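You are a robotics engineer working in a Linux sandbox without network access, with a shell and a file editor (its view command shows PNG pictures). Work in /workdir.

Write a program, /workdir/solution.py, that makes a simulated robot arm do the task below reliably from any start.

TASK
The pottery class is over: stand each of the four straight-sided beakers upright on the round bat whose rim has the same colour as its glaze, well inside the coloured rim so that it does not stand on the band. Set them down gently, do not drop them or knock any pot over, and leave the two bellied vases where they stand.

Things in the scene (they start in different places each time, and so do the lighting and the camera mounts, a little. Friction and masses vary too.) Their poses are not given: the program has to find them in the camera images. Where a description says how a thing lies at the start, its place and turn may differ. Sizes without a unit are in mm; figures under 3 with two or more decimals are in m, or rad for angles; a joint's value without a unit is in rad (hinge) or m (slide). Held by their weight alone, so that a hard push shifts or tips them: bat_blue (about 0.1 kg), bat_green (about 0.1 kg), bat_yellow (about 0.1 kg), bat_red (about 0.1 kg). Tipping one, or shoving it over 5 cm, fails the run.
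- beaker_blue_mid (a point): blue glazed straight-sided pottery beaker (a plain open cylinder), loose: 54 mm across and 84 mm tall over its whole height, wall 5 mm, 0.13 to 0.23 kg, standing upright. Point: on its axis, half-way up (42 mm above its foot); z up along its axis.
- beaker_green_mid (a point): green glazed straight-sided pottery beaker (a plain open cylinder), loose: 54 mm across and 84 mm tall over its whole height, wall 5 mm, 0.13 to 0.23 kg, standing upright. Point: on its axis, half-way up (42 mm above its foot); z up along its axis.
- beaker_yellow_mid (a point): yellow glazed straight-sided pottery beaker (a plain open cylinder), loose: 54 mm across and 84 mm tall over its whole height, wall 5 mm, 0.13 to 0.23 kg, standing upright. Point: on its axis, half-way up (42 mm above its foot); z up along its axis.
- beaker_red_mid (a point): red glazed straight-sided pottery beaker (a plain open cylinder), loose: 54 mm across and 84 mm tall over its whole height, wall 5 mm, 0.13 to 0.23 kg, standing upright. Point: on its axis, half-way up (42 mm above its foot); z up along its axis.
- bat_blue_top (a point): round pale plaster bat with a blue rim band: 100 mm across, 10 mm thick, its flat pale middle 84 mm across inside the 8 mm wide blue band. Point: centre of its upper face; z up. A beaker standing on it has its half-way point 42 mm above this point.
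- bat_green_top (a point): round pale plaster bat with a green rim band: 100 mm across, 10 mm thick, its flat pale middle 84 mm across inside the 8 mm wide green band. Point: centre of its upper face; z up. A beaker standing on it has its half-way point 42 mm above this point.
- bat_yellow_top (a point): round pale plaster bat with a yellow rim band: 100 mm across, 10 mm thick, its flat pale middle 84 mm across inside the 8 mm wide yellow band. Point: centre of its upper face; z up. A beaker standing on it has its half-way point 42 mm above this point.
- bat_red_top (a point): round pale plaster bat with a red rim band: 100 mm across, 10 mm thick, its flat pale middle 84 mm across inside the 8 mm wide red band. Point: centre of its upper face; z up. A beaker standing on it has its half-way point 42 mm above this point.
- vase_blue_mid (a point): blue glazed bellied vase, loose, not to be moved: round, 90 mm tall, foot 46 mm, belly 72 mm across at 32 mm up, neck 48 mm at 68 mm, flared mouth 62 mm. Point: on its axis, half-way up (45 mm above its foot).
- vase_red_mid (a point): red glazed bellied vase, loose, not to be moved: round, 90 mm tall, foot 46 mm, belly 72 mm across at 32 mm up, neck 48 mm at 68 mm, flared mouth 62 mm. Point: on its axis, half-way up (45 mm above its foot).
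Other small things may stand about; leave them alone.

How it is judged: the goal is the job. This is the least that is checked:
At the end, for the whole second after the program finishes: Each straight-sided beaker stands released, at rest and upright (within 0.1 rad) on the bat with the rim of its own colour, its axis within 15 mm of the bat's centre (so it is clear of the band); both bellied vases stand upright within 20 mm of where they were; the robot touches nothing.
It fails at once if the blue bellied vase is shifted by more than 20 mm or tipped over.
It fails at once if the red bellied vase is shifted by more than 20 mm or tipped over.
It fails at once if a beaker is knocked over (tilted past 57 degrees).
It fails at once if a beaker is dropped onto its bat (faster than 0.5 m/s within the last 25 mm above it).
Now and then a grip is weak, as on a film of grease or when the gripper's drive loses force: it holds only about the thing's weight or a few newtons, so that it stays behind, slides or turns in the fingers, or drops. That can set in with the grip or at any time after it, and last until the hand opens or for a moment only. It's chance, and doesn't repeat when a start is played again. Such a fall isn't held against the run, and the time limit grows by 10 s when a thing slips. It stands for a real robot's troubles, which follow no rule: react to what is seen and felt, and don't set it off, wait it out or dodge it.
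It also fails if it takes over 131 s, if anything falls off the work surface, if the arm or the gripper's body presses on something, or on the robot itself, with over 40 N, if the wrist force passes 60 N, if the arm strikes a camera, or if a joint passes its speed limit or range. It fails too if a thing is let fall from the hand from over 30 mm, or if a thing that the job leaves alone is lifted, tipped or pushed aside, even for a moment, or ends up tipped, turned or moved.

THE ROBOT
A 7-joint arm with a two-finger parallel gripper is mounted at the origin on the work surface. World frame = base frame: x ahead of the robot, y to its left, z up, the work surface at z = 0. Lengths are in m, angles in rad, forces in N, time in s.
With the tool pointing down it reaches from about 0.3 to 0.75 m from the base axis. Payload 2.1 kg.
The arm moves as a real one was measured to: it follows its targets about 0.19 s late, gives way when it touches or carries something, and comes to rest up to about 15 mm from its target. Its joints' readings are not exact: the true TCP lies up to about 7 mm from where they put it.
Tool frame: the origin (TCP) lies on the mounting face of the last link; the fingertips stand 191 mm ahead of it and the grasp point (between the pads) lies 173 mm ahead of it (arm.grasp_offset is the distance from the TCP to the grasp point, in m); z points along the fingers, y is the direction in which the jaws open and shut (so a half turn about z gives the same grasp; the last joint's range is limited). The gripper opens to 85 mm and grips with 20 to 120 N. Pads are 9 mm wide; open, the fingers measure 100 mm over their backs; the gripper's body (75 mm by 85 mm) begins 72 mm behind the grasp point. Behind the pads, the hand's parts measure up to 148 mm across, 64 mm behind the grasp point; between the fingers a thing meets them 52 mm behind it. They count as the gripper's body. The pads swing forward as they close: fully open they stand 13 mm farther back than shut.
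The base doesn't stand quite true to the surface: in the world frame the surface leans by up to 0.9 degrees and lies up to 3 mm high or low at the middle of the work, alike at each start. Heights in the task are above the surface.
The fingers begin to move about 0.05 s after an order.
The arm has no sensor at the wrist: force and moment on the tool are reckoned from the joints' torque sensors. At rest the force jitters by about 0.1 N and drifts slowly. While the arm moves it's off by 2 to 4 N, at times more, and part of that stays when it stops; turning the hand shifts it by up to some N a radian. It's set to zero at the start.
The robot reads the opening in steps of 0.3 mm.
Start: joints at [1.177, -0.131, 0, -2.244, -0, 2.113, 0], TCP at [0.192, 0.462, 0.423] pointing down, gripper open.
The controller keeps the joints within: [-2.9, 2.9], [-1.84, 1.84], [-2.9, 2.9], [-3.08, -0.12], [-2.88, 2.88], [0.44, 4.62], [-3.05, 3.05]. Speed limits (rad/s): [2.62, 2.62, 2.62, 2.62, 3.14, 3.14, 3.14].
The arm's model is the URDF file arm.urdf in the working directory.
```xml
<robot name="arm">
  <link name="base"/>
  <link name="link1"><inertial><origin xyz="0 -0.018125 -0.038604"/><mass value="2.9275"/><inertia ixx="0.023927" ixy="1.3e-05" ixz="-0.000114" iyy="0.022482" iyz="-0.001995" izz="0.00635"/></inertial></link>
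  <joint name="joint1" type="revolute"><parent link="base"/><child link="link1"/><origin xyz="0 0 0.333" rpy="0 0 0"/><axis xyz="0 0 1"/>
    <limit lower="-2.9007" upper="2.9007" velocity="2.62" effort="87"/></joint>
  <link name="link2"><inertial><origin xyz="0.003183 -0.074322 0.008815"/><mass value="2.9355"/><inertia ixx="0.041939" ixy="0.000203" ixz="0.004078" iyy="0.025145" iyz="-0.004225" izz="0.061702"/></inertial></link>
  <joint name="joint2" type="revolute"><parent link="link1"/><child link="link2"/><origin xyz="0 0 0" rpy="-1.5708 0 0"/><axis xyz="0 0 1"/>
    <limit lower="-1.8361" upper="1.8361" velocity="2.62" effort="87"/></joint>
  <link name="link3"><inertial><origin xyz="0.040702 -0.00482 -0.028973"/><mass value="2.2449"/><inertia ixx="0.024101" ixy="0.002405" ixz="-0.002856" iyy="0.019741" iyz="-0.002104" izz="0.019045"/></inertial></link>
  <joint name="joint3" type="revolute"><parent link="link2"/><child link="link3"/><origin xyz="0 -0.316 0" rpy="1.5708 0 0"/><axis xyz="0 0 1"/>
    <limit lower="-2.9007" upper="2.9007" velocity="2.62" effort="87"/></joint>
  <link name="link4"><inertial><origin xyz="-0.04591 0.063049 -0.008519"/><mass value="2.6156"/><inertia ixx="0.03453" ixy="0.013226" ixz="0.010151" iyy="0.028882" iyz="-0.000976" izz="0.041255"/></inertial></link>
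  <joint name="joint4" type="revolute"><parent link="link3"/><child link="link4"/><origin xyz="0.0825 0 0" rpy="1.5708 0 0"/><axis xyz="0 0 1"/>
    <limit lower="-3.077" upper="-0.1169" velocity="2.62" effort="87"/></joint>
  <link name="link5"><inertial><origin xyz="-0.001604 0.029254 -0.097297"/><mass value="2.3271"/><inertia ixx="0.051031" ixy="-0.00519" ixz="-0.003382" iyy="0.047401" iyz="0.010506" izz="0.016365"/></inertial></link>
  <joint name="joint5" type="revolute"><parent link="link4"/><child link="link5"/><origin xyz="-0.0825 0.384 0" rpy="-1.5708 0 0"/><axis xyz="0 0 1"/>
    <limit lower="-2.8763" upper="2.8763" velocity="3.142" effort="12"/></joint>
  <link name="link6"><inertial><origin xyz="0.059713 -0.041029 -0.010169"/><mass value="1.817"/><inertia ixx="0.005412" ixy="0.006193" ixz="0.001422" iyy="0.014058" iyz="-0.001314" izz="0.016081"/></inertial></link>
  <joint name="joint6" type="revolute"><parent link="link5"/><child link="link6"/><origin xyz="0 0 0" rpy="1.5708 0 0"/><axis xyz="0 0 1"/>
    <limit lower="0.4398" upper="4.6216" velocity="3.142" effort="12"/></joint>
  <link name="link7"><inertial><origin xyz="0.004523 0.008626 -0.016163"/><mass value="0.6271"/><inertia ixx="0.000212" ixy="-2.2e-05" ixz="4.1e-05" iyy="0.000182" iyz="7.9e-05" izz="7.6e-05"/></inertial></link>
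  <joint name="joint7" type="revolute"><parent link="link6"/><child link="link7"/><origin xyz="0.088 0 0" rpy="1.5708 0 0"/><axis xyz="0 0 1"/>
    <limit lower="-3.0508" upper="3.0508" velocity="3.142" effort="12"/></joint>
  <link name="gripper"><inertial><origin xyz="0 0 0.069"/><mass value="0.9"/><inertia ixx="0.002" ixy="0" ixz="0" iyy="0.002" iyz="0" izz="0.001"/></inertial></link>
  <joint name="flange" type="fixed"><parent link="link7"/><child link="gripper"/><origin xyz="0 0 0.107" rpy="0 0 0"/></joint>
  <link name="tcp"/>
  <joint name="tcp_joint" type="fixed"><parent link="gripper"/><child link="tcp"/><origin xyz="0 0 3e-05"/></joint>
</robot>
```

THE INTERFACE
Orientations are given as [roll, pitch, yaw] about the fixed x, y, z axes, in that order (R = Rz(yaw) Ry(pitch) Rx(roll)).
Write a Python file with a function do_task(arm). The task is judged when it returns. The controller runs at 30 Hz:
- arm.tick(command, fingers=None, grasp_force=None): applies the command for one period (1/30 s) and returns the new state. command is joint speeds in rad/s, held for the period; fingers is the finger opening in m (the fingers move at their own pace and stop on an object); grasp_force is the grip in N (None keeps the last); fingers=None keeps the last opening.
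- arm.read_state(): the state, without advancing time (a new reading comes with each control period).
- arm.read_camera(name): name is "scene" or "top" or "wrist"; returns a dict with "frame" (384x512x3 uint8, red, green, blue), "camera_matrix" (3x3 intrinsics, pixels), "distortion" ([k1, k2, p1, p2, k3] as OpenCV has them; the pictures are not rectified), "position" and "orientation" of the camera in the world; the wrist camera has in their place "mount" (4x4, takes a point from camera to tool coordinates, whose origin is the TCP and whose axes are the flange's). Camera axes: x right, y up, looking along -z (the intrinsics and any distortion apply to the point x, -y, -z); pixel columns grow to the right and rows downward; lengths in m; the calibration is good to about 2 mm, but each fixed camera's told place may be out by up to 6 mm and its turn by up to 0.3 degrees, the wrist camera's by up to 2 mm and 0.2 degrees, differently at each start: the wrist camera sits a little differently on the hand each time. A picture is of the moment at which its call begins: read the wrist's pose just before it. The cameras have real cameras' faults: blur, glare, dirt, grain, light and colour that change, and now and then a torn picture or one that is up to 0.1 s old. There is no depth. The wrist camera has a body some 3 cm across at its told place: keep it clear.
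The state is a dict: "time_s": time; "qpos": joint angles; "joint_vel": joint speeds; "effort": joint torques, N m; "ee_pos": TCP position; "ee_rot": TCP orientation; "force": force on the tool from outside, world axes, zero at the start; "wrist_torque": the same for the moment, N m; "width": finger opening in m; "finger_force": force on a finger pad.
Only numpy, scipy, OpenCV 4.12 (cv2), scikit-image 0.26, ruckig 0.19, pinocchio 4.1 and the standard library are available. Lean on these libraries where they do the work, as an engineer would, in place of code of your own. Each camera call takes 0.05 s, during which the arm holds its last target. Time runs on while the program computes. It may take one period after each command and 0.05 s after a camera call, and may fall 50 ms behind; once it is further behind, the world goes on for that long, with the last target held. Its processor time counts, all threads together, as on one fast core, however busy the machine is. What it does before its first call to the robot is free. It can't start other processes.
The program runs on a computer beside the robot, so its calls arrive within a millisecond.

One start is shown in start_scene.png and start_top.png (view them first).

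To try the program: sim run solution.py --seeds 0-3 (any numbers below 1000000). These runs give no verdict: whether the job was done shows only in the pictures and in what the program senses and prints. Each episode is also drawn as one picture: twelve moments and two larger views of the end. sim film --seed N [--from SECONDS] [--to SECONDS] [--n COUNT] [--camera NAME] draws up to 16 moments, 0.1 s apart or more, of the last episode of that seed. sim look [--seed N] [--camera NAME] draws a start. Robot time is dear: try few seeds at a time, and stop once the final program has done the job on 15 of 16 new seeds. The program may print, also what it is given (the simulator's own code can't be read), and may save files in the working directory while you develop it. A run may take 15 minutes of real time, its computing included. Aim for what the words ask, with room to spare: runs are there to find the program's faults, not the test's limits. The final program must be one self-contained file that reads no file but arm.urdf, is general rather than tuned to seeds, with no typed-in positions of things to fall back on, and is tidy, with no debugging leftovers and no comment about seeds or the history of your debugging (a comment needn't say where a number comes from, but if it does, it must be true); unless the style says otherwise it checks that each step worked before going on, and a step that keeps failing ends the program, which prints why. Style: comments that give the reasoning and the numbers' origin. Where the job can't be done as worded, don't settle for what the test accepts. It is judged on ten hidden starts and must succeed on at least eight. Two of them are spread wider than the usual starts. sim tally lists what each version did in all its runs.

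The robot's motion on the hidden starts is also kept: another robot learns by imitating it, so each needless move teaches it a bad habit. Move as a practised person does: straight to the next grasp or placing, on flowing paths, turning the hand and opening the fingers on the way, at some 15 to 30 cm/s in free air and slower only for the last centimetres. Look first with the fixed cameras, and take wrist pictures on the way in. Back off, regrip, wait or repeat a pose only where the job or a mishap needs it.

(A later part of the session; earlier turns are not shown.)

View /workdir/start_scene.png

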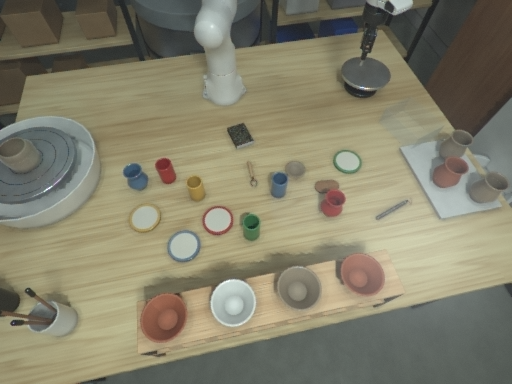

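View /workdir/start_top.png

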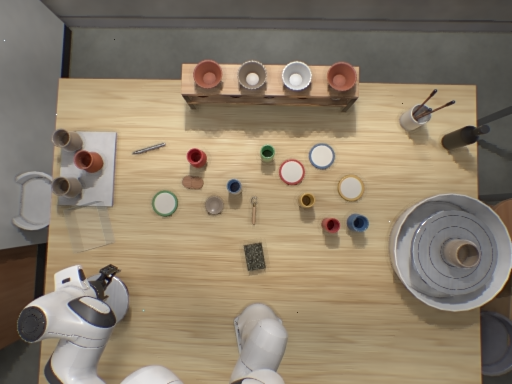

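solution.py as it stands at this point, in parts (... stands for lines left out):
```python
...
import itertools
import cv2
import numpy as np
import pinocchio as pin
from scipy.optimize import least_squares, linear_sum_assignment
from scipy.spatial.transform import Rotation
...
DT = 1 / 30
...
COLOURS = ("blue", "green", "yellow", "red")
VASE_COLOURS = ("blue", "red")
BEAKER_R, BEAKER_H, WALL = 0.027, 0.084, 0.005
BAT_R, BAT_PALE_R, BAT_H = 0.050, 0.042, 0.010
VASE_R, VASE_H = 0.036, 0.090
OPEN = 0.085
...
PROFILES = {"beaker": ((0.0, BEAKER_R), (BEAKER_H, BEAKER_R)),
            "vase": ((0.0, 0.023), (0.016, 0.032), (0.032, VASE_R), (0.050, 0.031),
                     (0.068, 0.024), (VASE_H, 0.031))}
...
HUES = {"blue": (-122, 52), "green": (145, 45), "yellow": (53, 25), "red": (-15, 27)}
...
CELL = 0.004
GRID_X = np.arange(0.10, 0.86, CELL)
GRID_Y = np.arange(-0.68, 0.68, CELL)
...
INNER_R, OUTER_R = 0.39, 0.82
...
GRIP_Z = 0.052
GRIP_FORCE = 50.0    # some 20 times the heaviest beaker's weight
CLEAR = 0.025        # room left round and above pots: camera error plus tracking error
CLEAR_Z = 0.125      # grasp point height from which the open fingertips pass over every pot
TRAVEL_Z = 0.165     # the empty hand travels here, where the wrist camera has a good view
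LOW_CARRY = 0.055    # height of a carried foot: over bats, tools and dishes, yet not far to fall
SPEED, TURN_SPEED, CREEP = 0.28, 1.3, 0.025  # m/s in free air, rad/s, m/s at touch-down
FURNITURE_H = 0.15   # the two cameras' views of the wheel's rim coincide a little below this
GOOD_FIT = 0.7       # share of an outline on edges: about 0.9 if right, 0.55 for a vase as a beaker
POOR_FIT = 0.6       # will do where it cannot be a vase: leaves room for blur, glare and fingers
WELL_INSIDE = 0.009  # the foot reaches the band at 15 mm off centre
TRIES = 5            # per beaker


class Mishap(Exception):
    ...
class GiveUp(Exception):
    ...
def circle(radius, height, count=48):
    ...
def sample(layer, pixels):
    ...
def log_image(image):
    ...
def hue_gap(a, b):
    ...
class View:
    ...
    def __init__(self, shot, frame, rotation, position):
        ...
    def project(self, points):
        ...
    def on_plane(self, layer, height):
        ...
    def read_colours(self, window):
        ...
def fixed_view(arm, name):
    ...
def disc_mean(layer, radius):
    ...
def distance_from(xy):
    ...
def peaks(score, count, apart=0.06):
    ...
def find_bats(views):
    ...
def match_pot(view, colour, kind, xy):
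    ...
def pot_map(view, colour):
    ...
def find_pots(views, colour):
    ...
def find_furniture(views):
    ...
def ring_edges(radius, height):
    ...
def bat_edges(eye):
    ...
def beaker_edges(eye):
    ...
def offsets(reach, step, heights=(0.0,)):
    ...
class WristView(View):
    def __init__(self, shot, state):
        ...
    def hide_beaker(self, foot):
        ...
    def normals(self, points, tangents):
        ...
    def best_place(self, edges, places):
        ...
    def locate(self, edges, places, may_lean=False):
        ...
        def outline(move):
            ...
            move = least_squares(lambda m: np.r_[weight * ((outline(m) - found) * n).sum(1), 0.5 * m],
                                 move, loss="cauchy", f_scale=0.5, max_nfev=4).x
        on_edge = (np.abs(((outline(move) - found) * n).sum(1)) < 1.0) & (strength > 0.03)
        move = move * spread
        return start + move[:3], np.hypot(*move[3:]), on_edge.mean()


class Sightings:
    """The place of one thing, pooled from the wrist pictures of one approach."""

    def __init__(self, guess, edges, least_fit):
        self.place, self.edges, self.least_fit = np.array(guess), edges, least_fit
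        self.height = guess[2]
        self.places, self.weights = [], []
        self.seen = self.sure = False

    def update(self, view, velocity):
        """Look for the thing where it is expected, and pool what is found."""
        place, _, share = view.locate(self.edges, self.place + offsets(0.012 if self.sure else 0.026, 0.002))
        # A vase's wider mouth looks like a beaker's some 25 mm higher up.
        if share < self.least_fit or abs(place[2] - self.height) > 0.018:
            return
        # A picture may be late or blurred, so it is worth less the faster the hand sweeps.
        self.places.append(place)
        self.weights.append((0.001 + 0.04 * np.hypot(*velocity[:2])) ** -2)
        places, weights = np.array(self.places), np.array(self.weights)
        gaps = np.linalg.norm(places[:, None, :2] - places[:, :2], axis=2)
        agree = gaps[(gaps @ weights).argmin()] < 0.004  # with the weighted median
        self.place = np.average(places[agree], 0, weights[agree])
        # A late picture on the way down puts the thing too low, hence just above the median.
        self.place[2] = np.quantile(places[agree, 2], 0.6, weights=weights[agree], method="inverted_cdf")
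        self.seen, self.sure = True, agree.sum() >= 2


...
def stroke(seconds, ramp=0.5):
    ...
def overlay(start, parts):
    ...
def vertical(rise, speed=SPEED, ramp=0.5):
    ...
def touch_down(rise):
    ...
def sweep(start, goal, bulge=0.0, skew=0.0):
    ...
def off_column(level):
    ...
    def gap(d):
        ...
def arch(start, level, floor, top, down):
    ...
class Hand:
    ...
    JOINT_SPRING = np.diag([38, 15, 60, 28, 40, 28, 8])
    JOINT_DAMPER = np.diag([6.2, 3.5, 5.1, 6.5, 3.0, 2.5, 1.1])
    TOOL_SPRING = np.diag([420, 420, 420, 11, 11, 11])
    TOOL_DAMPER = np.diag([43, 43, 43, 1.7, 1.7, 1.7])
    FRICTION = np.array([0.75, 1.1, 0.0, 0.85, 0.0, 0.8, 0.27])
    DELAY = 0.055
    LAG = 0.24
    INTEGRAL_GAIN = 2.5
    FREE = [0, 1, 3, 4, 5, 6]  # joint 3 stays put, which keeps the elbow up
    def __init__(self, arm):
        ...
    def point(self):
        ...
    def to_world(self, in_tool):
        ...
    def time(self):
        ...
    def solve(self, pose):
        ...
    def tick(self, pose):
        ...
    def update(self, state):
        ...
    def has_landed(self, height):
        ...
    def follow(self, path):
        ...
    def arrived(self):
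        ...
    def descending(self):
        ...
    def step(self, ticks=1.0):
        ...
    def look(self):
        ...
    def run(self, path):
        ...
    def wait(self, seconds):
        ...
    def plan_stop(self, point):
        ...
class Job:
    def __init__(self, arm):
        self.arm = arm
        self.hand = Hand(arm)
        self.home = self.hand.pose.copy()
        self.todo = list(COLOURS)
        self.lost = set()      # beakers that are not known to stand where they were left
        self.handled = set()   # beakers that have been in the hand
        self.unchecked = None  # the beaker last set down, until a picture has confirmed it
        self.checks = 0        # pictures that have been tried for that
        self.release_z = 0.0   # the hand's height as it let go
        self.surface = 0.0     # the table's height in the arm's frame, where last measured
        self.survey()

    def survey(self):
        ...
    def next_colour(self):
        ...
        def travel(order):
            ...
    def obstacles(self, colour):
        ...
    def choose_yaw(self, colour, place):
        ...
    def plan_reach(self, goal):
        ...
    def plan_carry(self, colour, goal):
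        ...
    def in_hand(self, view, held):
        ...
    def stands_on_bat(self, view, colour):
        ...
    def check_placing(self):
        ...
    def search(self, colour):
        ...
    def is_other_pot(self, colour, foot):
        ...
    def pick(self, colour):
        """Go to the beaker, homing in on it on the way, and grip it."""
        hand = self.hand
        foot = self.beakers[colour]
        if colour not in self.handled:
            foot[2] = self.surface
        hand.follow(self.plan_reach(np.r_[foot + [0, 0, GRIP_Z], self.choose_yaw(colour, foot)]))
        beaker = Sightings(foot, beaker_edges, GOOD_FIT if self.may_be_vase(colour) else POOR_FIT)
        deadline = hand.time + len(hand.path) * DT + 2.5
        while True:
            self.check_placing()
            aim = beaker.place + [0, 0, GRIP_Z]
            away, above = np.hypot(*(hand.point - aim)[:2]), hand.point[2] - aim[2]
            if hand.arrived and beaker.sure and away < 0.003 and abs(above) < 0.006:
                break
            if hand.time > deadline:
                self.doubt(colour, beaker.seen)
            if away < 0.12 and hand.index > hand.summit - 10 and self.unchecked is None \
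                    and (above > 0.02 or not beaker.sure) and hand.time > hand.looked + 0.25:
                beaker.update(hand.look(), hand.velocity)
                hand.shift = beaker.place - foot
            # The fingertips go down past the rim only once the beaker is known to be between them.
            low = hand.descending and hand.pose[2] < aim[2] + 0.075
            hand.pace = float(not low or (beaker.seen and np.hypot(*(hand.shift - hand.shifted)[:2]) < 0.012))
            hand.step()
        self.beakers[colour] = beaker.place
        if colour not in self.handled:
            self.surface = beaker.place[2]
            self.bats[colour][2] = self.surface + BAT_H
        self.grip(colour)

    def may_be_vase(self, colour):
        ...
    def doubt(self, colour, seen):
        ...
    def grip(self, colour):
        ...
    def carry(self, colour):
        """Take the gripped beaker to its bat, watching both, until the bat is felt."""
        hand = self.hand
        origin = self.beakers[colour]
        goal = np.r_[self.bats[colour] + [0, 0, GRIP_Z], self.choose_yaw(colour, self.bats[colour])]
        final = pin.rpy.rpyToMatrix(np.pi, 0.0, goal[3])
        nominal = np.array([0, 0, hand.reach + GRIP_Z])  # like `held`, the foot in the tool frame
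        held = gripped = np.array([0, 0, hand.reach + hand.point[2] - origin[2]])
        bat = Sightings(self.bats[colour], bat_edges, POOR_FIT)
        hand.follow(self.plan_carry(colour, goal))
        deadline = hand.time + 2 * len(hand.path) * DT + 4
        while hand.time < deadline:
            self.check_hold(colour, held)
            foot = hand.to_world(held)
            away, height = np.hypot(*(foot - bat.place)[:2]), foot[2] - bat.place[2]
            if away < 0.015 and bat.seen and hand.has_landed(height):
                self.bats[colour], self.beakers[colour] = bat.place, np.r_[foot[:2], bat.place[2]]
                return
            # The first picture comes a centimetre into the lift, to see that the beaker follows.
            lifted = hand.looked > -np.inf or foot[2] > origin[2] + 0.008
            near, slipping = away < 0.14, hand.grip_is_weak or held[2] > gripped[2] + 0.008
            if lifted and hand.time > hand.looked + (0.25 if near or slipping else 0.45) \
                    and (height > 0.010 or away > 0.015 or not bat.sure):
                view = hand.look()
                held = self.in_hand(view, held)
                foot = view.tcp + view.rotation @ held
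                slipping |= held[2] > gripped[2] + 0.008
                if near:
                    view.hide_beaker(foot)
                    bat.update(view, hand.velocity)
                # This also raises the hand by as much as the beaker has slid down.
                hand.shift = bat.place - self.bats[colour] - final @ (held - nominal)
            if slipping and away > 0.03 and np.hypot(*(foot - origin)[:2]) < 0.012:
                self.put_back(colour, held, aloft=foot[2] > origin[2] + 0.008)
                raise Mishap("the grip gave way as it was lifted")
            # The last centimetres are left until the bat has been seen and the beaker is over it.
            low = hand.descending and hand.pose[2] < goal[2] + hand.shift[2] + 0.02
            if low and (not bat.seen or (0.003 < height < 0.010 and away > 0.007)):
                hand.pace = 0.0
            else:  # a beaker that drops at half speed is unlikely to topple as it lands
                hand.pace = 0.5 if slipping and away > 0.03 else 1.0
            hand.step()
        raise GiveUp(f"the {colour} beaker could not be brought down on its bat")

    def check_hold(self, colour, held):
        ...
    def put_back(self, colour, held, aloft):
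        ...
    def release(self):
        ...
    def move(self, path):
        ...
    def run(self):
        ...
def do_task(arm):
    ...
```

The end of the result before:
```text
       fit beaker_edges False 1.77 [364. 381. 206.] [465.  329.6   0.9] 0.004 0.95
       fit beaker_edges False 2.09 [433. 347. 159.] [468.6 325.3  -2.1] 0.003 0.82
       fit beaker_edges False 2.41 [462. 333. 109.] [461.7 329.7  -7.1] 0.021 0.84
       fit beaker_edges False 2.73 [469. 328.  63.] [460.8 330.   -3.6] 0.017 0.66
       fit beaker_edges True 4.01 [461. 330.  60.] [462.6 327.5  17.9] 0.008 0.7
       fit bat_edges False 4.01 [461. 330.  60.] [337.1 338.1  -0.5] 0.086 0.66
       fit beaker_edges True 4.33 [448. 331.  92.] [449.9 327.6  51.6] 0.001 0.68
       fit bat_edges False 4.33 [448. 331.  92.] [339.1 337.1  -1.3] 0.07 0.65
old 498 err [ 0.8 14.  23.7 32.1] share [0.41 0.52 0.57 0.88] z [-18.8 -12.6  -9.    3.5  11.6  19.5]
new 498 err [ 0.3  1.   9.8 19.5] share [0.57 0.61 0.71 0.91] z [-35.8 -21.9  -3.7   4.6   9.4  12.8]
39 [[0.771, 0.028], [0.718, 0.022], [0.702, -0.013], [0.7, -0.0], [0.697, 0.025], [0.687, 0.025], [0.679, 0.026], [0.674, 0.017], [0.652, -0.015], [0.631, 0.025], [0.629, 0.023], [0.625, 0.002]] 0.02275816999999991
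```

```bash
cd /workdir; cat > a5.py <<'E'
import pickle,numpy as np,cv2
from solution import *
log,sh=pickle.load(open('data/r_17398630.pkl','rb')); ims=[]
for n,st,s in sh[6:12]:
    v=WristView(s,st); g=np.array([.465,.33,0.]) if st['width']>.08 else v.tcp+v.rotation@[0,0,.217]
    p,l,sc=v.locate(beaker_edges,g+offsets(.02,.002),may_lean=st['width']<.08); print((p*1000).round(1),sc)
    P,_=beaker_edges(v.position-p); im=cv2.resize(v.image,None,fx=3,fy=3,interpolation=cv2.INTER_CUBIC); uv=v.project(P+p)*3+1
    for u in uv: cv2.circle(im,tuple(int(a) for a in u),1,(0,255,0),-1)
    c=uv.mean(0); ims.append(cv2.getRectSubPix(im,(560,560),tuple(c)))
cv2.imwrite('pics/w.png',np.vstack([np.hstack(ims[:3]),np.hstack(ims[3:])])[...,::-1])
E
python3 a5.py
```

View /workdir/pics/w.png

```text
[465.2 329.6   0.5] 0.9465648854961832
[468.9 325.7  -3.1] 0.7906976744186046
[461.8 329.8  -7.7] 0.813953488372093
[459.4 328.8   4.8] 0.9147286821705426
[462.6 327.4  18. ] 0.7209302325581395
[450.2 327.9  49.9] 0.7286821705426356
```

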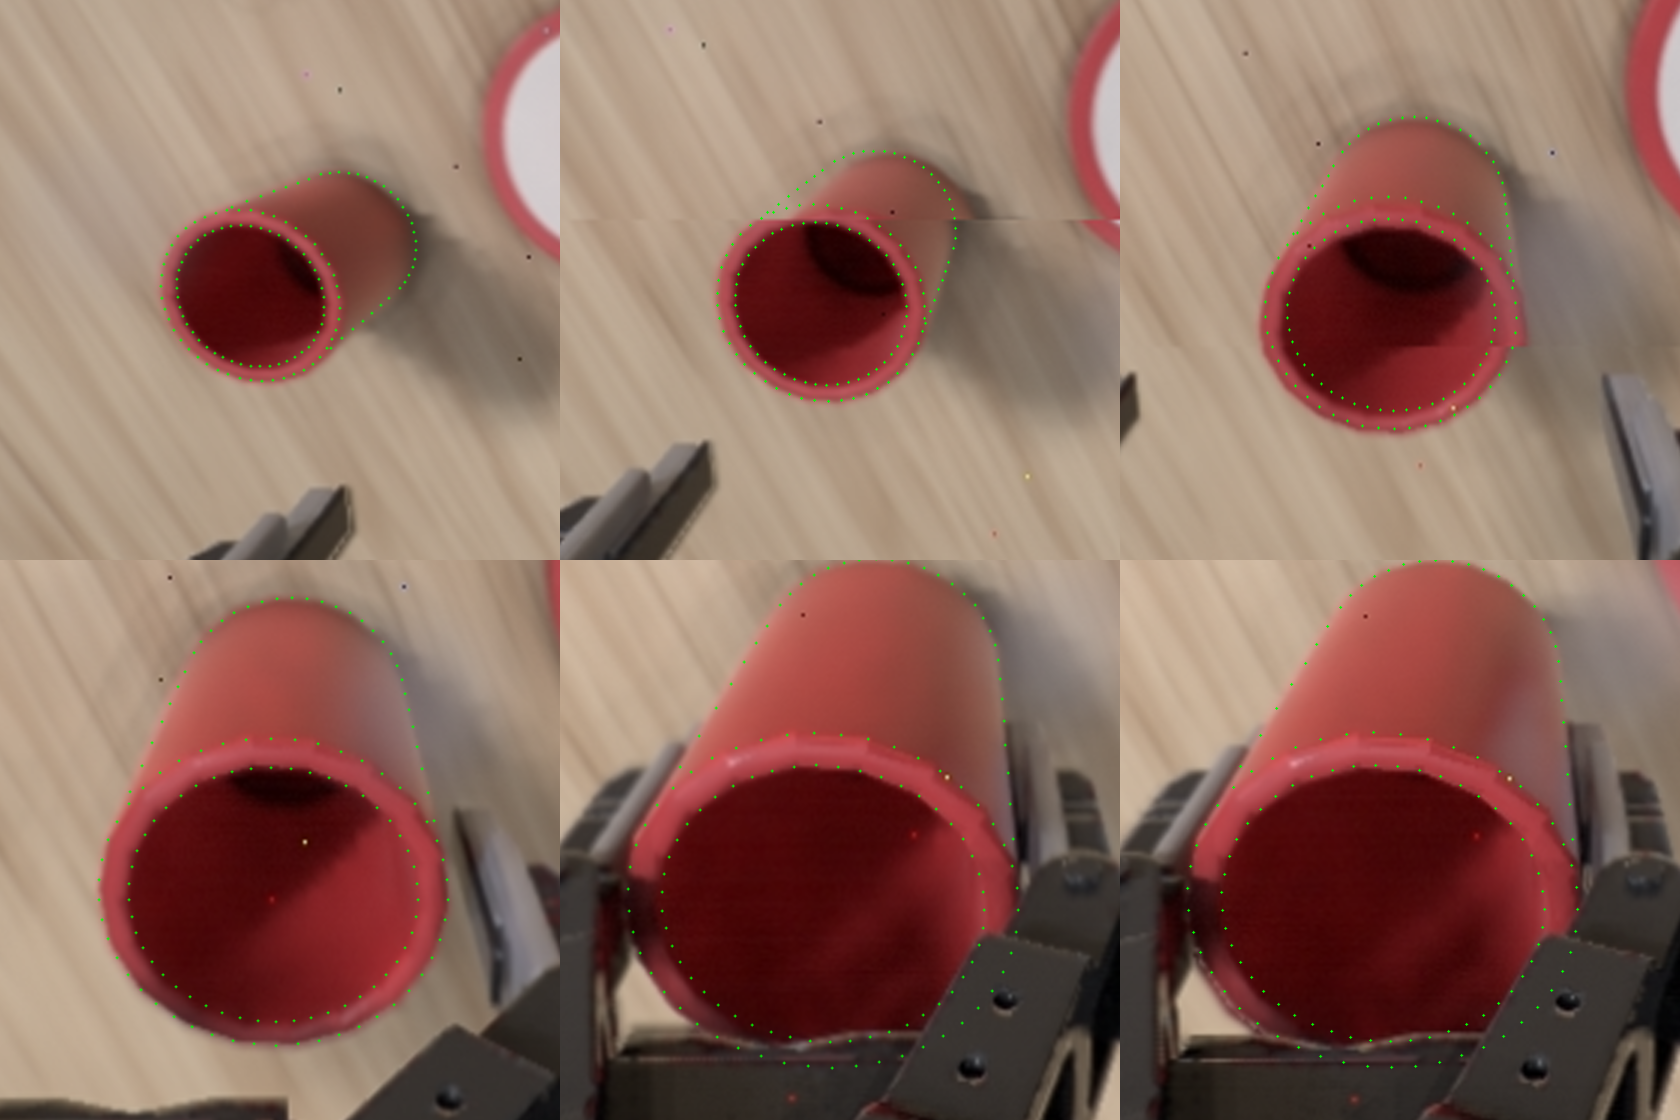

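```bash
cd /workdir; python3 - <<'E'
s=open('solution.py').read()
def rep(a,b):
    global s
    assert s.count(a)==1,(a,s.count(a)); s=s.replace(a,b)
a=s.index('class Sightings'); b=s.index('        places, weights = np.array(self.places)')
s=s[:a]+'''class Sightings:
    """The place of one thing, pooled from the wrist pictures of one approach."""

    def __init__(self, guess, edges, may_be_vase=False):
        self.place, self.edges, self.height = np.array(guess), edges, guess[2]
        # A vase's wider mouth passes for a poorly fitting beaker's, some 25 mm too high.
        self.least_fit, self.leeway = (GOOD_FIT, 0.018) if may_be_vase else (POOR_FIT, 0.03)
        self.places, self.weights = [], []
        self.seen = self.sure = False

    def update(self, view, velocity):
        """Look for the thing where it is expected, and pool what is found."""
        place, _, share = view.locate(self.edges, self.place + offsets(0.012 if self.sure else 0.026, 0.002))
        if share < self.least_fit or abs(place[2] - self.height) > self.leeway:
            return
        # A picture may be late, torn or blurred: the faster the hand and the worse the fit,
        # the less it is worth.
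        doubt = 0.001 + 0.04 * np.hypot(*velocity[:2]) + 0.005 * abs(velocity[2])
        self.places.append(place)
        self.weights.append(share ** 4 / doubt ** 2)
'''+s[b:]
rep("Sightings(foot, beaker_edges, GOOD_FIT if self.may_be_vase(colour) else POOR_FIT)","Sightings(foot, beaker_edges, self.may_be_vase(colour))")
rep("bat_edges, POOR_FIT)","bat_edges)")
rep("(above > 0.02 or not beaker.sure) and hand.time > hand.looked + 0.25","(above > 0.015 or not beaker.sure) and hand.time > hand.looked + 0.2")
rep("        self.surface = 0.0     # the table's height in the arm's frame, where last measured\n        self.survey()\n",'''        self.levels = [0.0]    # the table's height: nominal, then as seen at each beaker
        self.survey()

    @property
    def surface(self):
        return np.median(self.levels)
''')
rep('''            self.surface = beaker.place[2]
            self.bats[colour][2] = self.surface + BAT_H''','''            self.levels.append(beaker.place[2])
            self.bats[colour][2] = max(self.surface, beaker.place[2]) + BAT_H''')
rep("about 0.9 if right, 0.55 for a vase as a beaker","about 0.9 if right, 0.6 for a vase as a beaker")
open('solution.py','w').write(s)
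E
sed -n '1,/^class Job/p' solution.py; awk 'length>115' solution.py
```

```text
"""Stand four glazed beakers on the bats of their own colour.

The two fixed cameras give the layout to about 1 cm. The jaws leave 15 mm a side round a
beaker and the pads are 9 mm wide, so the last millimetres come from wrist pictures taken
on the way in: they show the beaker and the bat relative to the hand, which cancels the
errors of the fixed cameras and of the joint readings.

Lengths are in m. A "pose" is (x, y, z, yaw) of the grasp point, the tool pointing down.
"""
import itertools

import cv2
import numpy as np
import pinocchio as pin
from scipy.optimize import least_squares, linear_sum_assignment
from scipy.spatial.transform import Rotation

cv2.setNumThreads(1)  # processor time is counted over all threads

DT = 1 / 30

# Sizes from the task description.
COLOURS = ("blue", "green", "yellow", "red")
VASE_COLOURS = ("blue", "red")
BEAKER_R, BEAKER_H, WALL = 0.027, 0.084, 0.005
BAT_R, BAT_PALE_R, BAT_H = 0.050, 0.042, 0.010
VASE_R, VASE_H = 0.036, 0.090
OPEN = 0.085
# (height, radius) up each kind of pot; the vase's points at 16 and 50 mm round off its belly.
PROFILES = {"beaker": ((0.0, BEAKER_R), (BEAKER_H, BEAKER_R)),
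            "vase": ((0.0, 0.023), (0.016, 0.032), (0.032, VASE_R), (0.050, 0.031),
                     (0.068, 0.024), (VASE_H, 0.031))}

# Hue (centre, half-width, degrees) of each glaze relative to the table, read from sample
# pictures. Blue is wide because warm glare turns it purple.
HUES = {"blue": (-122, 52), "green": (145, 45), "yellow": (53, 25), "red": (-15, 27)}

# The table is searched on this grid, whose cell is about one pixel of a fixed camera.
CELL = 0.004
GRID_X = np.arange(0.10, 0.86, CELL)
GRID_Y = np.arange(-0.68, 0.68, CELL)
# The arm reaches from 0.3 to 0.75 m. Paths keep well off the inner limit; the outer one,
# with the half-width of the hand added, bounds the room that is searched and moved in.
INNER_R, OUTER_R = 0.39, 0.82

# Gripped 52 mm up, a beaker hangs with its centre of mass below the pads, its rim is 20 mm
# short of the palm, and the wide part of the hand (64 mm back) is 26 mm above the vases.
GRIP_Z = 0.052
GRIP_FORCE = 50.0    # some 20 times the heaviest beaker's weight
CLEAR = 0.025        # room left round and above pots: camera error plus tracking error
CLEAR_Z = 0.125      # grasp point height from which the open fingertips pass over every pot
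TRAVEL_Z = 0.165     # the empty hand travels here, where the wrist camera has a good view
LOW_CARRY = 0.055    # height of a carried foot: over bats, tools and dishes, yet not far to fall
SPEED, TURN_SPEED, CREEP = 0.28, 1.3, 0.025  # m/s in free air, rad/s, m/s at touch-down
FURNITURE_H = 0.15   # the two cameras' views of the wheel's rim coincide a little below this
GOOD_FIT = 0.7       # share of an outline on edges: about 0.9 if right, 0.6 for a vase as a beaker
POOR_FIT = 0.6       # will do where it cannot be a vase: leaves room for blur, glare and fingers
WELL_INSIDE = 0.009  # the foot reaches the band at 15 mm off centre
TRIES = 5            # per beaker


class Mishap(Exception):
    """A step did not work; the beaker has to be found and taken again."""


class GiveUp(Exception):
    """The job cannot be finished."""


# ---------------------------------------------------------------- pictures

def circle(radius, height, count=48):
    a = np.linspace(0, 2 * np.pi, count, endpoint=False)
    return np.c_[radius * np.cos(a), radius * np.sin(a), np.full(count, height)]


def sample(layer, pixels):
    """Bilinear values of an image at a (rows, columns, 2) array of pixel positions."""
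    return cv2.remap(layer, pixels.astype(np.float32), None, cv2.INTER_LINEAR)


def log_image(image):
    """Logarithms make contrast independent of the light; the 12 keeps dark grain small."""
    return cv2.log(image.astype(np.float32) + 12)


def hue_gap(a, b):
    return np.abs((a - b + 180) % 360 - 180)


class View:
    """A rectified picture and its pinhole camera in the world."""
    _maps = {}

    def __init__(self, shot, frame, rotation, position):
        K = shot["camera_matrix"]
        if K.tobytes() not in self._maps:
            self._maps[K.tobytes()] = cv2.initUndistortRectifyMap(
                K, shot["distortion"], None, K, frame.shape[1::-1], cv2.CV_16SC2)
        self.image = cv2.remap(frame, *self._maps[K.tobytes()], cv2.INTER_LINEAR,
                               borderMode=cv2.BORDER_REPLICATE)
        self.position = np.asarray(position)
        self.KR = K @ np.diag([1.0, -1.0, -1.0]) @ rotation.T

    def project(self, points):
        p = (points - self.position) @ self.KR.T
        return p[..., :2] / p[..., 2:]

    def on_plane(self, layer, height):
        """The layer resampled on the table grid (rows x, columns y) at the given height."""
        corner = np.array([GRID_X[0], GRID_Y[0], height]) - self.position
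        warp = self.KR @ np.c_[[0, CELL, 0], [CELL, 0, 0], corner]
        return cv2.warpPerspective(layer, warp, (len(GRID_Y), len(GRID_X)),
                                   flags=cv2.INTER_LINEAR | cv2.WARP_INVERSE_MAP)

    def read_colours(self, window):
        """Colour as a ratio to the table round about, so that casts and shade drop out.

        `window` (pixels) has to be a few times as wide as the things in the picture.
        """
        small = cv2.resize(self.image, None, fx=19 / window, fy=19 / window,
                           interpolation=cv2.INTER_AREA)
        table = cv2.resize(cv2.medianBlur(small, 19), self.image.shape[1::-1])
        r, g, b = cv2.split(cv2.GaussianBlur(log_image(self.image) - log_image(table), (0, 0), 0.6))
        self.chroma = cv2.merge([r - (g + b) / 2, (g - b) * 0.866])
        self.greyish = np.clip((b - r) / 0.15, 0, 1)  # white, grey and blue are bluer than wood
        size, hue = cv2.cartToPolar(*cv2.split(self.chroma), angleInDegrees=True)
        # A glaze is vivid and, unlike plaster, darker than wood in at least one channel.
        dark = np.clip(-np.minimum(np.minimum(r, g), b) / 0.45 - 0.2, 0, 1)
        glazed = np.clip(size / 0.3 - 0.2, 0, 1) * dark
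        self.glaze = {c: glazed * np.clip(1 - (hue_gap(hue, centre) - span) / 15, 0, 1)
                      for c, (centre, span) in HUES.items()}


# ---------------------------------------------------------------- layout, from the fixed cameras

def fixed_view(arm, name):
    """The median of three pictures, which is rid of a torn one and of much of the grain."""
    shots = [arm.read_camera(name) for _ in range(3)]
    a, b, c = (s["frame"] for s in shots)
    frame = np.maximum(np.minimum(a, b), np.minimum(np.maximum(a, b), c))
    rotation = Rotation.from_euler("xyz", shots[0]["orientation"]).as_matrix()
    view = View(shots[0], frame, rotation, shots[0]["position"])
    view.read_colours(window=76)
    return view


def disc_mean(layer, radius):
    n = int(radius / CELL) + 1
    disc = np.clip(radius / CELL + 0.5 - np.hypot(*np.mgrid[-n:n + 1, -n:n + 1]), 0, 1)
    return cv2.filter2D(layer, -1, disc / disc.sum())


def distance_from(xy):
    return np.hypot(GRID_X[:, None] - xy[0], GRID_Y - xy[1])


def peaks(score, count, apart=0.06):
    """The best places on a grid map that lie within reach, as (xy, score)."""
    reach = distance_from((0, 0))
    score = np.where((reach > 0.25) & (reach < OUTER_R), score, -1.0)
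    found = []
    for _ in range(count):
        i, j = np.unravel_index(score.argmax(), score.shape)
        found.append((np.array([GRID_X[i], GRID_Y[j]]), score[i, j]))
        score[distance_from(found[-1][0]) < apart] = -1
    return found


def find_bats(views):
    """Each bat's centre. Whatever the band's colour, the plaster inside it is paler."""
    n = int(BAT_R / CELL) + 1
    dx, dy = np.mgrid[-n:n + 1, -n:n + 1] * CELL
    d = np.hypot(dx, dy) + 1e-9
    ring = np.exp(-0.5 * ((d - BAT_PALE_R) / 0.002) ** 2)
    ring /= ring.sum()
    maps = []
    for view in views:
        pale = view.on_plane(log_image(view.image.min(2)), BAT_H)
        gx, gy = cv2.Sobel(pale, -1, 0, 1, scale=1 / 8), cv2.Sobel(pale, -1, 1, 0, scale=1 / 8)
        size = np.hypot(gx, gy) + 0.03
        inward = -cv2.filter2D(gx / size, -1, ring * dx / d) - cv2.filter2D(gy / size, -1, ring * dy / d)
        plaster = disc_mean(view.on_plane(view.greyish, BAT_H), 0.036)
        maps.append(np.clip(inward, 0, None) * (0.4 + 0.6 * plaster))
    # The cameras may disagree by 2 cm; either one alone may be dazzled.
    a, b = (cv2.dilate(m, np.ones((5, 5), np.uint8)) for m in maps)
    places, hues = [], []
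    for xy, _ in peaks(np.sqrt(a * b) + 0.25 * sum(maps), len(COLOURS), apart=0.08):
        each = [peaks(m * (distance_from(xy) < 0.02), 1)[0] for m in maps]
        if max(score for _, score in each) < 0.4:  # a clear bat scores about 0.8
            raise Mishap("the fixed cameras do not show four bats")
        places.append(np.average([p for p, _ in each], 0, [score ** 2 + 1e-6 for _, score in each]))
        band = [sample(view.chroma, view.project(circle(0.047, BAT_H) + [*p, 0])[None])[0]
                for view, (p, _) in zip(views, each)]
        hues.append(np.degrees(np.arctan2(*np.median(np.vstack(band), 0)[::-1])))
    cost = hue_gap(np.array(hues), np.array([[HUES[c][0]] for c in COLOURS])) ** 2
    return {c: np.r_[places[i], BAT_H] for c, i in zip(COLOURS, linear_sum_assignment(cost)[1])}


def match_pot(view, colour, kind, xy):
    """Slide a pot's silhouette over the glaze near xy; returns (correlation, place)."""
    half, search, fine = 21, 5, 4  # pixels, pixels, oversampling
    foot = np.array([*xy, 0.0])
    middle = view.project(foot + [0, 0, BEAKER_H / 2])
    rings = [view.project(circle(r, z, 24) + foot) - np.round(middle) + half for z, r in PROFILES[kind]]
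    side = 2 * half + 1
    canvas = np.zeros((side * fine, side * fine), np.uint8)
    for pair in zip(rings, rings[1:]):
        corners = np.round(((np.vstack(pair) + 0.5) * fine - 0.5) * 16).astype(np.int32)
        cv2.fillConvexPoly(canvas, cv2.convexHull(corners), 255, shift=4)
    shape = cv2.resize(canvas, (side, side), interpolation=cv2.INTER_AREA).astype(np.float32) / 255
    # Only a 5 pixel border counts as background, so that neighbours do not spoil the match.
    mask = cv2.dilate(np.round(shape), cv2.getStructuringElement(cv2.MORPH_ELLIPSE, (11, 11)))
    patch = cv2.getRectSubPix(view.glaze[colour], (side + 2 * search,) * 2, tuple(np.round(middle)))
    score = cv2.matchTemplate(patch, cv2.GaussianBlur(shape, (0, 0), 0.6), cv2.TM_CCOEFF_NORMED, mask=mask)
    score = np.nan_to_num(score, posinf=0, neginf=0).clip(0, 1)
    _, best, _, at = cv2.minMaxLoc(cv2.resize(score, None, fx=fine, fy=fine, interpolation=cv2.INTER_CUBIC))
    ray = np.linalg.solve(view.KR, [*(middle + (np.array(at) + 0.5) / fine - 0.5 - search), 1.0])
    return best, (view.position + ray * (BEAKER_H / 2 - view.position[2]) / ray[2])[:2]


def pot_map(view, colour):
    """Where a pot may stand: it would show its glaze low down, half-way up and at the top."""
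    levels = [disc_mean(view.on_plane(view.glaze[colour], z), 0.022) for z in (0.012, 0.042, 0.075)]
    return np.cbrt(np.prod(levels, 0).clip(0))


def find_pots(views, colour):
    """The feet of the beaker and, if there is one, of the vase of this colour."""
    maps = [pot_map(view, colour) for view in views]
    spots = peaks(np.sqrt(maps[0] * maps[1]) + 0.15 * sum(maps), 4)
    kinds = ("beaker", "vase") if colour in VASE_COLOURS else ("beaker",)
    fits = [[[match_pot(view, colour, kind, xy) for view in views] for xy, _ in spots] for kind in kinds]
    likeness = np.array([[np.mean([score for score, _ in fit]) for fit in row] for row in fits])
    chosen = linear_sum_assignment(likeness + 0.3 * np.array([s for _, s in spots]), maximize=True)[1]
    feet = {}
    for kind, row, i in zip(kinds, fits, chosen):
        scores, places = zip(*row[i])
        if max(scores) < 0.6:  # a clear pot correlates at about 0.9
            raise Mishap(f"the fixed cameras do not show the {colour} {kind} standing")
        feet[kind] = np.r_[np.average(places, 0, np.square(scores)), 0.0]
    return feet


def find_furniture(views):
    """Outline points of big things, such as the potter's wheel, at the height of the hand.

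    Both cameras must see something other than wood there, which rules out glare.
    """
    grey = []
    for view in views:
        r, _, b = cv2.split(view.on_plane(log_image(cv2.blur(view.image, (3, 3))), 0.12))
        grey.append(b - r - np.median((b - r)[distance_from((0, 0)) < 0.7]))
    solid = (np.minimum(*grey) > 0.07) & (sum(grey) > 0.3)
    solid = cv2.morphologyEx(solid.astype(np.uint8), cv2.MORPH_OPEN, np.ones((3, 3), np.uint8))
    outlines, _ = cv2.findContours(solid, cv2.RETR_EXTERNAL, cv2.CHAIN_APPROX_NONE)
    big = [o[::2, 0] for o in outlines if cv2.contourArea(o) * CELL ** 2 > 2 * np.pi * BAT_R ** 2]
    cells = np.vstack(big or [np.zeros((0, 2), int)])
    return np.c_[GRID_X[cells[:, 1]], GRID_Y[cells[:, 0]]]


# ---------------------------------------------------------------- close-ups, from the wrist camera

def ring_edges(radius, height):
    points = circle(radius, height)
    return points, np.cross([0, 0, 1], points) / radius


def bat_edges(eye):
    """Points and tangents of the band's two edges, from the centre of the bat's top."""
    return map(np.vstack, zip(ring_edges(BAT_PALE_R, 0), ring_edges(BAT_R, 0)))


def beaker_edges(eye):
    """The rim's two edges, and the sides and foot as seen from `eye`; from the foot's centre."""
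    r = BEAKER_R - 0.0004  # the wall is faceted: the jaws measure it about 53 mm across
    edges = [ring_edges(BEAKER_R - WALL, BEAKER_H), ring_edges(r, BEAKER_H)]
    points, tangents = ring_edges(r, 0)
    facing = points @ eye > r ** 2
    edges.append((points[facing], tangents[facing]))
    away = np.hypot(eye[0], eye[1])
    if away > r:
        for a in np.arctan2(eye[1], eye[0]) + np.array([-1, 1]) * np.arccos(r / away):
            line = [[r * np.cos(a), r * np.sin(a), z] for z in np.linspace(0.008, 0.07, 7)]
            edges.append((line, [[0, 0, 1]] * len(line)))
    return map(np.vstack, zip(*edges))


def offsets(reach, step, heights=(0.0,)):
    across = np.arange(-reach, reach + step / 2, step)
    return np.stack(np.meshgrid(across, across, heights), -1).reshape(-1, 3)


class WristView(View):
    def __init__(self, shot, state):
        self.rotation = Rotation.from_euler("xyz", state["ee_rot"]).as_matrix()
        self.tcp = np.asarray(state["ee_pos"])
        mount = shot["mount"]
        super().__init__(shot, shot["frame"], self.rotation @ mount[:3, :3], self.tcp + self.rotation @ mount[:3, 3])
        self.tones = cv2.GaussianBlur(log_image(cv2.medianBlur(self.image, 3)), (0, 0), 0.8)
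        gx, gy = cv2.Sobel(self.tones, -1, 1, 0, scale=1 / 8), cv2.Sobel(self.tones, -1, 0, 1, scale=1 / 8)
        xx, xy, yy = (cv2.transform(a * b, np.ones((1, 3))) for a, b in ((gx, gx), (gx, gy), (gy, gy)))
        # Edge direction as a doubled angle, saturating so that faint and strong edges count alike.
< truncated lines 304-329 >
...edges in the picture. Its size in the picture gives its depth, so a picture that is a
        little old, taken on the way down, still gives the right x and y.
        """
        # At a wrong depth one edge of a rim is easily taken for the other, so the line of
        # sight is searched as well.
        start = self.best_place(edges, places)
        sight = start + next(edges(self.position - start)).mean(0) - self.position
        depths = np.outer(np.arange(-0.018, 0.019, 0.003), sight / sight[2])
        start = self.best_place(edges, start + (depths[:, None] + offsets(0.006, 0.0015)).reshape(-1, 3))

        points, tangents = edges(self.position - start)
        pixels = self.project(points + start)
        visible = (sample(self.hidden, pixels[None])[0] == 0) & (pixels > 4).all(1) \
            & (pixels < np.array(self.hidden.shape[::-1]) - 5).all(1)
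        if visible.sum() < 30:
            return start, 0.0, 0.0
        points, tangents = points[visible], tangents[visible]
        n = self.normals(points + start, tangents)
        spread = np.array([0.02, 0.02, 0.008, *[0.1 if may_lean else 0.004] * 2])  # of the prior

        def outline(move):
            move = move * spread
            return self.project(start + move[:3] + points @ pin.exp3(np.r_[move[3:], 0]).T)

        move = np.zeros(5)
        for window in (4.0, 2.5, 2.0):  # pixels searched to either side of the outline
            steps = np.arange(-window - 0.5, window + 0.6, 0.5)
            pixels = outline(move)
            across = sample(self.tones, pixels[:, None] + steps[:, None] * n[:, None])
            slope = np.linalg.norm(across[:, 2:] - across[:, :-2], axis=2)
            best = (slope * np.exp(-0.5 * (steps[1:-1] / window) ** 2)).argmax(1)
            strength = slope[np.arange(len(n)), best]
            found = pixels + steps[best + 1, None] * n
            weight = strength / (strength + 0.05)
            move = least_squares(lambda m: np.r_[weight * ((outline(m) - found) * n).sum(1), 0.5 * m],
                                 move, loss="cauchy", f_scale=0.5, max_nfev=4).x
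        on_edge = (np.abs(((outline(move) - found) * n).sum(1)) < 1.0) & (strength > 0.03)
        move = move * spread
        return start + move[:3], np.hypot(*move[3:]), on_edge.mean()


class Sightings:
    """The place of one thing, pooled from the wrist pictures of one approach."""

    def __init__(self, guess, edges, may_be_vase=False):
        self.place, self.edges, self.height = np.array(guess), edges, guess[2]
        # A vase's wider mouth passes for a poorly fitting beaker's, some 25 mm too high.
        self.least_fit, self.leeway = (GOOD_FIT, 0.018) if may_be_vase else (POOR_FIT, 0.03)
        self.places, self.weights = [], []
        self.seen = self.sure = False

    def update(self, view, velocity):
        """Look for the thing where it is expected, and pool what is found."""
        place, _, share = view.locate(self.edges, self.place + offsets(0.012 if self.sure else 0.026, 0.002))
        if share < self.least_fit or abs(place[2] - self.height) > self.leeway:
            return
        # A picture may be late, torn or blurred: the faster the hand and the worse the fit,
        # the less it is worth.
        doubt = 0.001 + 0.04 * np.hypot(*velocity[:2]) + 0.005 * abs(velocity[2])
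        self.places.append(place)
        self.weights.append(share ** 4 / doubt ** 2)
        places, weights = np.array(self.places), np.array(self.weights)
        gaps = np.linalg.norm(places[:, None, :2] - places[:, :2], axis=2)
        agree = gaps[(gaps @ weights).argmin()] < 0.004  # with the weighted median
        self.place = np.average(places[agree], 0, weights[agree])
        # A late picture on the way down puts the thing too low, hence just above the median.
        self.place[2] = np.quantile(places[agree, 2], 0.6, weights=weights[agree], method="inverted_cdf")
        self.seen, self.sure = True, agree.sum() >= 2


# ---------------------------------------------------------------- motion

def stroke(seconds, ramp=0.5):
    """Progress from 0 to 1, one value a tick: a steady speed with smooth ramps added."""
    speed = np.convolve(np.ones(max(round(seconds / DT), 4)), np.hanning(round(ramp / DT) + 2)[1:-1])
    return np.cumsum(speed) / speed.sum()


def overlay(start, parts):
    """The path made by overlapping moves, each (first tick, displacement at every tick)."""
    path = np.tile(start, (max(first + len(move) for first, move in parts), 1))
    for first, move in parts:
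        path[first:first + len(move)] += move
        path[first + len(move):] += move[-1]
    return path


def vertical(rise, speed=SPEED, ramp=0.5):
    return np.outer(stroke(abs(rise) / speed, ramp), [0, 0, rise, 0])


def touch_down(rise):
    """Down briskly, creeping the last centimetre, and 10 mm on in case the surface is lower."""
    brisk = vertical(min(rise + 0.014, 0), 0.2)
    creep = vertical(min(rise - 0.010 - brisk[-1, 2], 0), CREEP, 0.2)
    return overlay(np.zeros(4), [(0, brisk), (len(brisk) - 10 if brisk[-1, 2] else 0, creep)])


def sweep(start, goal, bulge=0.0, skew=0.0):
    """The level part of a move, with the turn of the hand; `bulge` bends it sideways."""
    way = goal - start
    s = np.linspace(0, 1, 60)
    side = np.array([-way[1], way[0]]) / max(np.hypot(way[0], way[1]), 1e-6)
    curve = np.outer(s, way[:2]) + np.outer(bulge * np.sin(np.pi * s) * (1 + skew * (2 * s - 1)), side)
    # A straight line across the table may pass nearer the base than the elbow can fold.
    inner = min(INNER_R, np.hypot(*start[:2]) - 0.01, np.hypot(*goal[:2]) - 0.01)
    outward = side if side @ start[:2] > 0 else -side
    while np.hypot(*(start[:2] + curve).T).min() < inner:
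        curve += np.outer(0.005 * np.sin(np.pi * s), outward)
    length = np.r_[0, np.cumsum(np.linalg.norm(np.diff(curve, axis=0), axis=1) + 1e-9)]
    done = stroke(max(length[-1] / SPEED, abs(way[3]) / TURN_SPEED), ramp=0.7)
    x, y = (np.interp(done * length[-1], length, c) for c in curve.T)
    return np.c_[x, y, 0 * done, done * way[3]]


def off_column(level):
    """How far the hand's parts (up to 74 mm from its axis) are from either end of a sweep."""
    def gap(d):
        return np.hypot(d[:, 0], d[:, 1]) + 0.074 * np.abs(d[:, 3])
    return gap(level), gap(level[-1] - level)


def arch(start, level, floor, top, down):
    """Rise to `top`, sweep and come down, overlapping the three as far as `floor` allows.

    `floor` is the least height for each tick of the sweep.
    """
    up = vertical(top - start[2])
    floor = np.minimum(floor, top - 1e-6)
    ticks = np.arange(len(level))
    risen = np.searchsorted(np.maximum.accumulate(start[2] + up[:, 2]), floor)
    sweep_at = max(0, (risen - ticks).max())
    still_above = np.searchsorted(-(top + down[:, 2]), -floor)
    bound = still_above < len(down)
    down_at = (sweep_at + ticks - still_above)[bound].max(initial=max(len(up) - 4, 0))
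    return overlay(start, [(0, up), (sweep_at, level), (down_at, down)])


class Hand:
    """Steers the grasp point along paths.

    The arm hangs on its targets by springs and dampers, in the joints and at the tool, so it
    trails them unevenly and friction stops it short. The targets are led by just enough to
    make it trail the path evenly, by LAG, and a slow integral removes what is left; stiffer
    feedback makes the hand bob, as the arm answers late.
    """
    # Rounded from a fit to logged moves; SI units.
    JOINT_SPRING = np.diag([38, 15, 60, 28, 40, 28, 8])
    JOINT_DAMPER = np.diag([6.2, 3.5, 5.1, 6.5, 3.0, 2.5, 1.1])
    TOOL_SPRING = np.diag([420, 420, 420, 11, 11, 11])
    TOOL_DAMPER = np.diag([43, 43, 43, 1.7, 1.7, 1.7])
    FRICTION = np.array([0.75, 1.1, 0.0, 0.85, 0.0, 0.8, 0.27])
    DELAY = 0.055
    LAG = 0.24
    INTEGRAL_GAIN = 2.5
    FREE = [0, 1, 3, 4, 5, 6]  # joint 3 stays put, which keeps the elbow up

    def __init__(self, arm):
        self.arm = arm
        self.model = pin.buildModelFromUrdf("arm.urdf")
        self.data = self.model.createData()
        self.frame = self.model.getFrameId("tcp")
        self.reach = arm.grasp_offset
        self.state = arm.read_state()
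        self.joints = np.array(self.state["qpos"])
        self.target, self.expected = self.joints.copy(), self.joints.copy()
        self.speed, self.integral, self.push = np.zeros((3, 7))
        self.pose = np.r_[self.point, self.state["ee_rot"][2]]
        self.velocity = np.zeros(3)
        self.lifts = [0.0] * 20  # the latest readings of the upward force
        self.fingers, self.grip_is_weak = OPEN, False
        self.follow(self.pose[None])

    @property
    def point(self):
        """The grasp point as the joints' readings give it."""
        return self.to_world([0, 0, self.reach])

    def to_world(self, in_tool):
        return self.state["ee_pos"] + pin.rpy.rpyToMatrix(*self.state["ee_rot"]) @ in_tool

    @property
    def time(self):
        return self.state["time_s"]

    def solve(self, pose):
        """The joints for a pose near the last one, and the Jacobian there."""
        rotation = pin.rpy.rpyToMatrix(np.pi, 0.0, pose[3])
        tcp = pose[:3] + [0, 0, self.reach]
        q = self.joints.copy()
        for _ in range(3):
            jacobian = pin.computeFrameJacobian(self.model, self.data, q, self.frame, pin.LOCAL_WORLD_ALIGNED)
            pin.framesForwardKinematics(self.model, self.data, q)
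            now = self.data.oMf[self.frame]
            error = np.r_[tcp - now.translation, pin.log3(rotation @ now.rotation.T)]
            q[self.FREE] += np.linalg.solve(jacobian[:, self.FREE], error)
        if (q < self.model.lowerPositionLimit + 0.1).any() or (q > self.model.upperPositionLimit - 0.1).any():
            raise GiveUp("the next pose is out of the arm's reach")
        return q, jacobian

    def tick(self, pose):
        self.pose = np.array(pose)
        self.joints, jacobian = self.solve(self.pose)
        # Where the joints should be follows the path through a critically damped filter.
        rate = 2 / self.LAG
        acceleration = rate ** 2 * (self.joints - self.expected) - 2 * rate * self.speed
        soon, speed = self.expected + self.DELAY * self.speed, self.speed + self.DELAY * acceleration
        # Friction reverses as a joint gets under way, and is still there once it has stopped.
        self.push += np.minimum(np.abs(speed) * DT / 0.002, 0.4) * (np.sign(speed) - self.push)
        torque = (self.JOINT_DAMPER + jacobian.T @ self.TOOL_DAMPER @ jacobian) @ speed \
            + pin.crba(self.model, self.data, self.joints) @ acceleration + self.FRICTION * self.push
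        lead = np.linalg.solve(self.JOINT_SPRING + jacobian.T @ self.TOOL_SPRING @ jacobian, torque)
        error = self.expected - self.state["qpos"]
        # At speed the error is mostly one of timing, so the integral works only when slow.
        slow = 1 / (1 + (np.linalg.norm(jacobian[:3] @ self.speed) / 0.05) ** 2)
        self.integral += (slow * self.INTEGRAL_GAIN * error - (1 - slow) * self.integral) * DT
        self.integral = np.clip(self.integral, -0.04, 0.04)
        command = (soon + lead + self.integral - self.target) / DT
        command /= max(1, np.abs(command / self.model.velocityLimit).max() / 0.85)
        self.target += command * DT
        self.update(self.arm.tick(command, fingers=self.fingers, grasp_force=GRIP_FORCE))

    def update(self, state):
        elapsed, before, last = state["time_s"] - self.time, self.point, self.state
        self.state = state
        self.grip_is_weak = max(last["finger_force"], state["finger_force"]) < 0.4 * GRIP_FORCE
        self.velocity = (self.point - before) / elapsed
        self.lifts = self.lifts[1:] + [state["force"][2]]
        steps, rate = int(np.ceil(elapsed / 0.005)), 2 / self.LAG
        for _ in range(steps):
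            self.speed += (rate ** 2 * (self.joints - self.expected) - 2 * rate * self.speed) * elapsed / steps
            self.expected += self.speed * elapsed / steps
        # The limit is 40 N. One reading is not enough: the lightest knock shows as a spike.
        if min(np.linalg.norm(last["force"]), np.linalg.norm(state["force"])) > 25:
            raise GiveUp("the hand has run into something")

    def has_landed(self, height):
        """Whether a load thought to be this high above its surface has come to stand on it.

        The force is off by some N while moving, so a rise counts, and a small one only if
        the hand is being held back too. A load in a weak grip gives no rise at all.
        """
        rise = np.array(self.lifts[-2:]) - np.median(self.lifts[:-4])
        held_back = self.velocity[2] > -CREEP / 2 and self.pose[2] < self.point[2] - 0.003
        return rise.min() > 8 or height < -0.007 \
            or (height < 0.006 and held_back and (rise.min() > 2.5 or rise.max() > 8))

    def follow(self, path):
        """Start on a path. `step` runs it, `shift` moves it, and `pace` slows or halts it."""
        self.path, self.index, self.pace, self.paced = path, 0.0, 1.0, 1.0
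        self.shift, self.shifted, self.shift_speed = np.zeros((3, 3))
        self.summit, self.looked = path[:, 2].argmax(), -np.inf

    @property
    def arrived(self):
        return self.index >= len(self.path) - 1

    @property
    def descending(self):
        return self.index >= self.summit

    def step(self, ticks=1.0):
        self.paced += np.clip(self.pace - self.paced, -DT / 0.2, DT / 0.2)
        self.index += self.paced * ticks
        pose = np.array([np.interp(self.index, np.arange(len(self.path)), c) for c in self.path.T])
        # Corrections blend in through a critically damped filter, in about 0.4 s.
        self.shift_speed += (100 * (self.shift - self.shifted) - 20 * self.shift_speed) * DT
        self.shifted += self.shift_speed * DT
        self.tick(pose + np.r_[self.shifted, 0])

    def look(self):
        """A wrist picture on the move.

        The target stands still for 1.5 ticks meanwhile. Making up half of that before and
        half after keeps the hand's speed even.
        """
        self.step(1.75)
        state = self.state
        shot = self.arm.read_camera("wrist")
        self.step(1.75)
        self.looked = state["time_s"]
        return WristView(shot, state)

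    def run(self, path):
        self.follow(path)
        while not self.arrived:
            self.step()

    def wait(self, seconds):
        for _ in range(round(seconds / DT)):
            self.step()

    def plan_stop(self, point):
        """A quick stop at a point near the hand, which is some way behind its path."""
        return self.pose + np.outer(stroke(0, 0.1), np.r_[point - self.pose[:3], 0])


# ---------------------------------------------------------------- the job

class Job:
        super().__init__(shot, shot["frame"], self.rotation @ mount[:3, :3], self.tcp + self.rotation @ mount[:3, 3])
```

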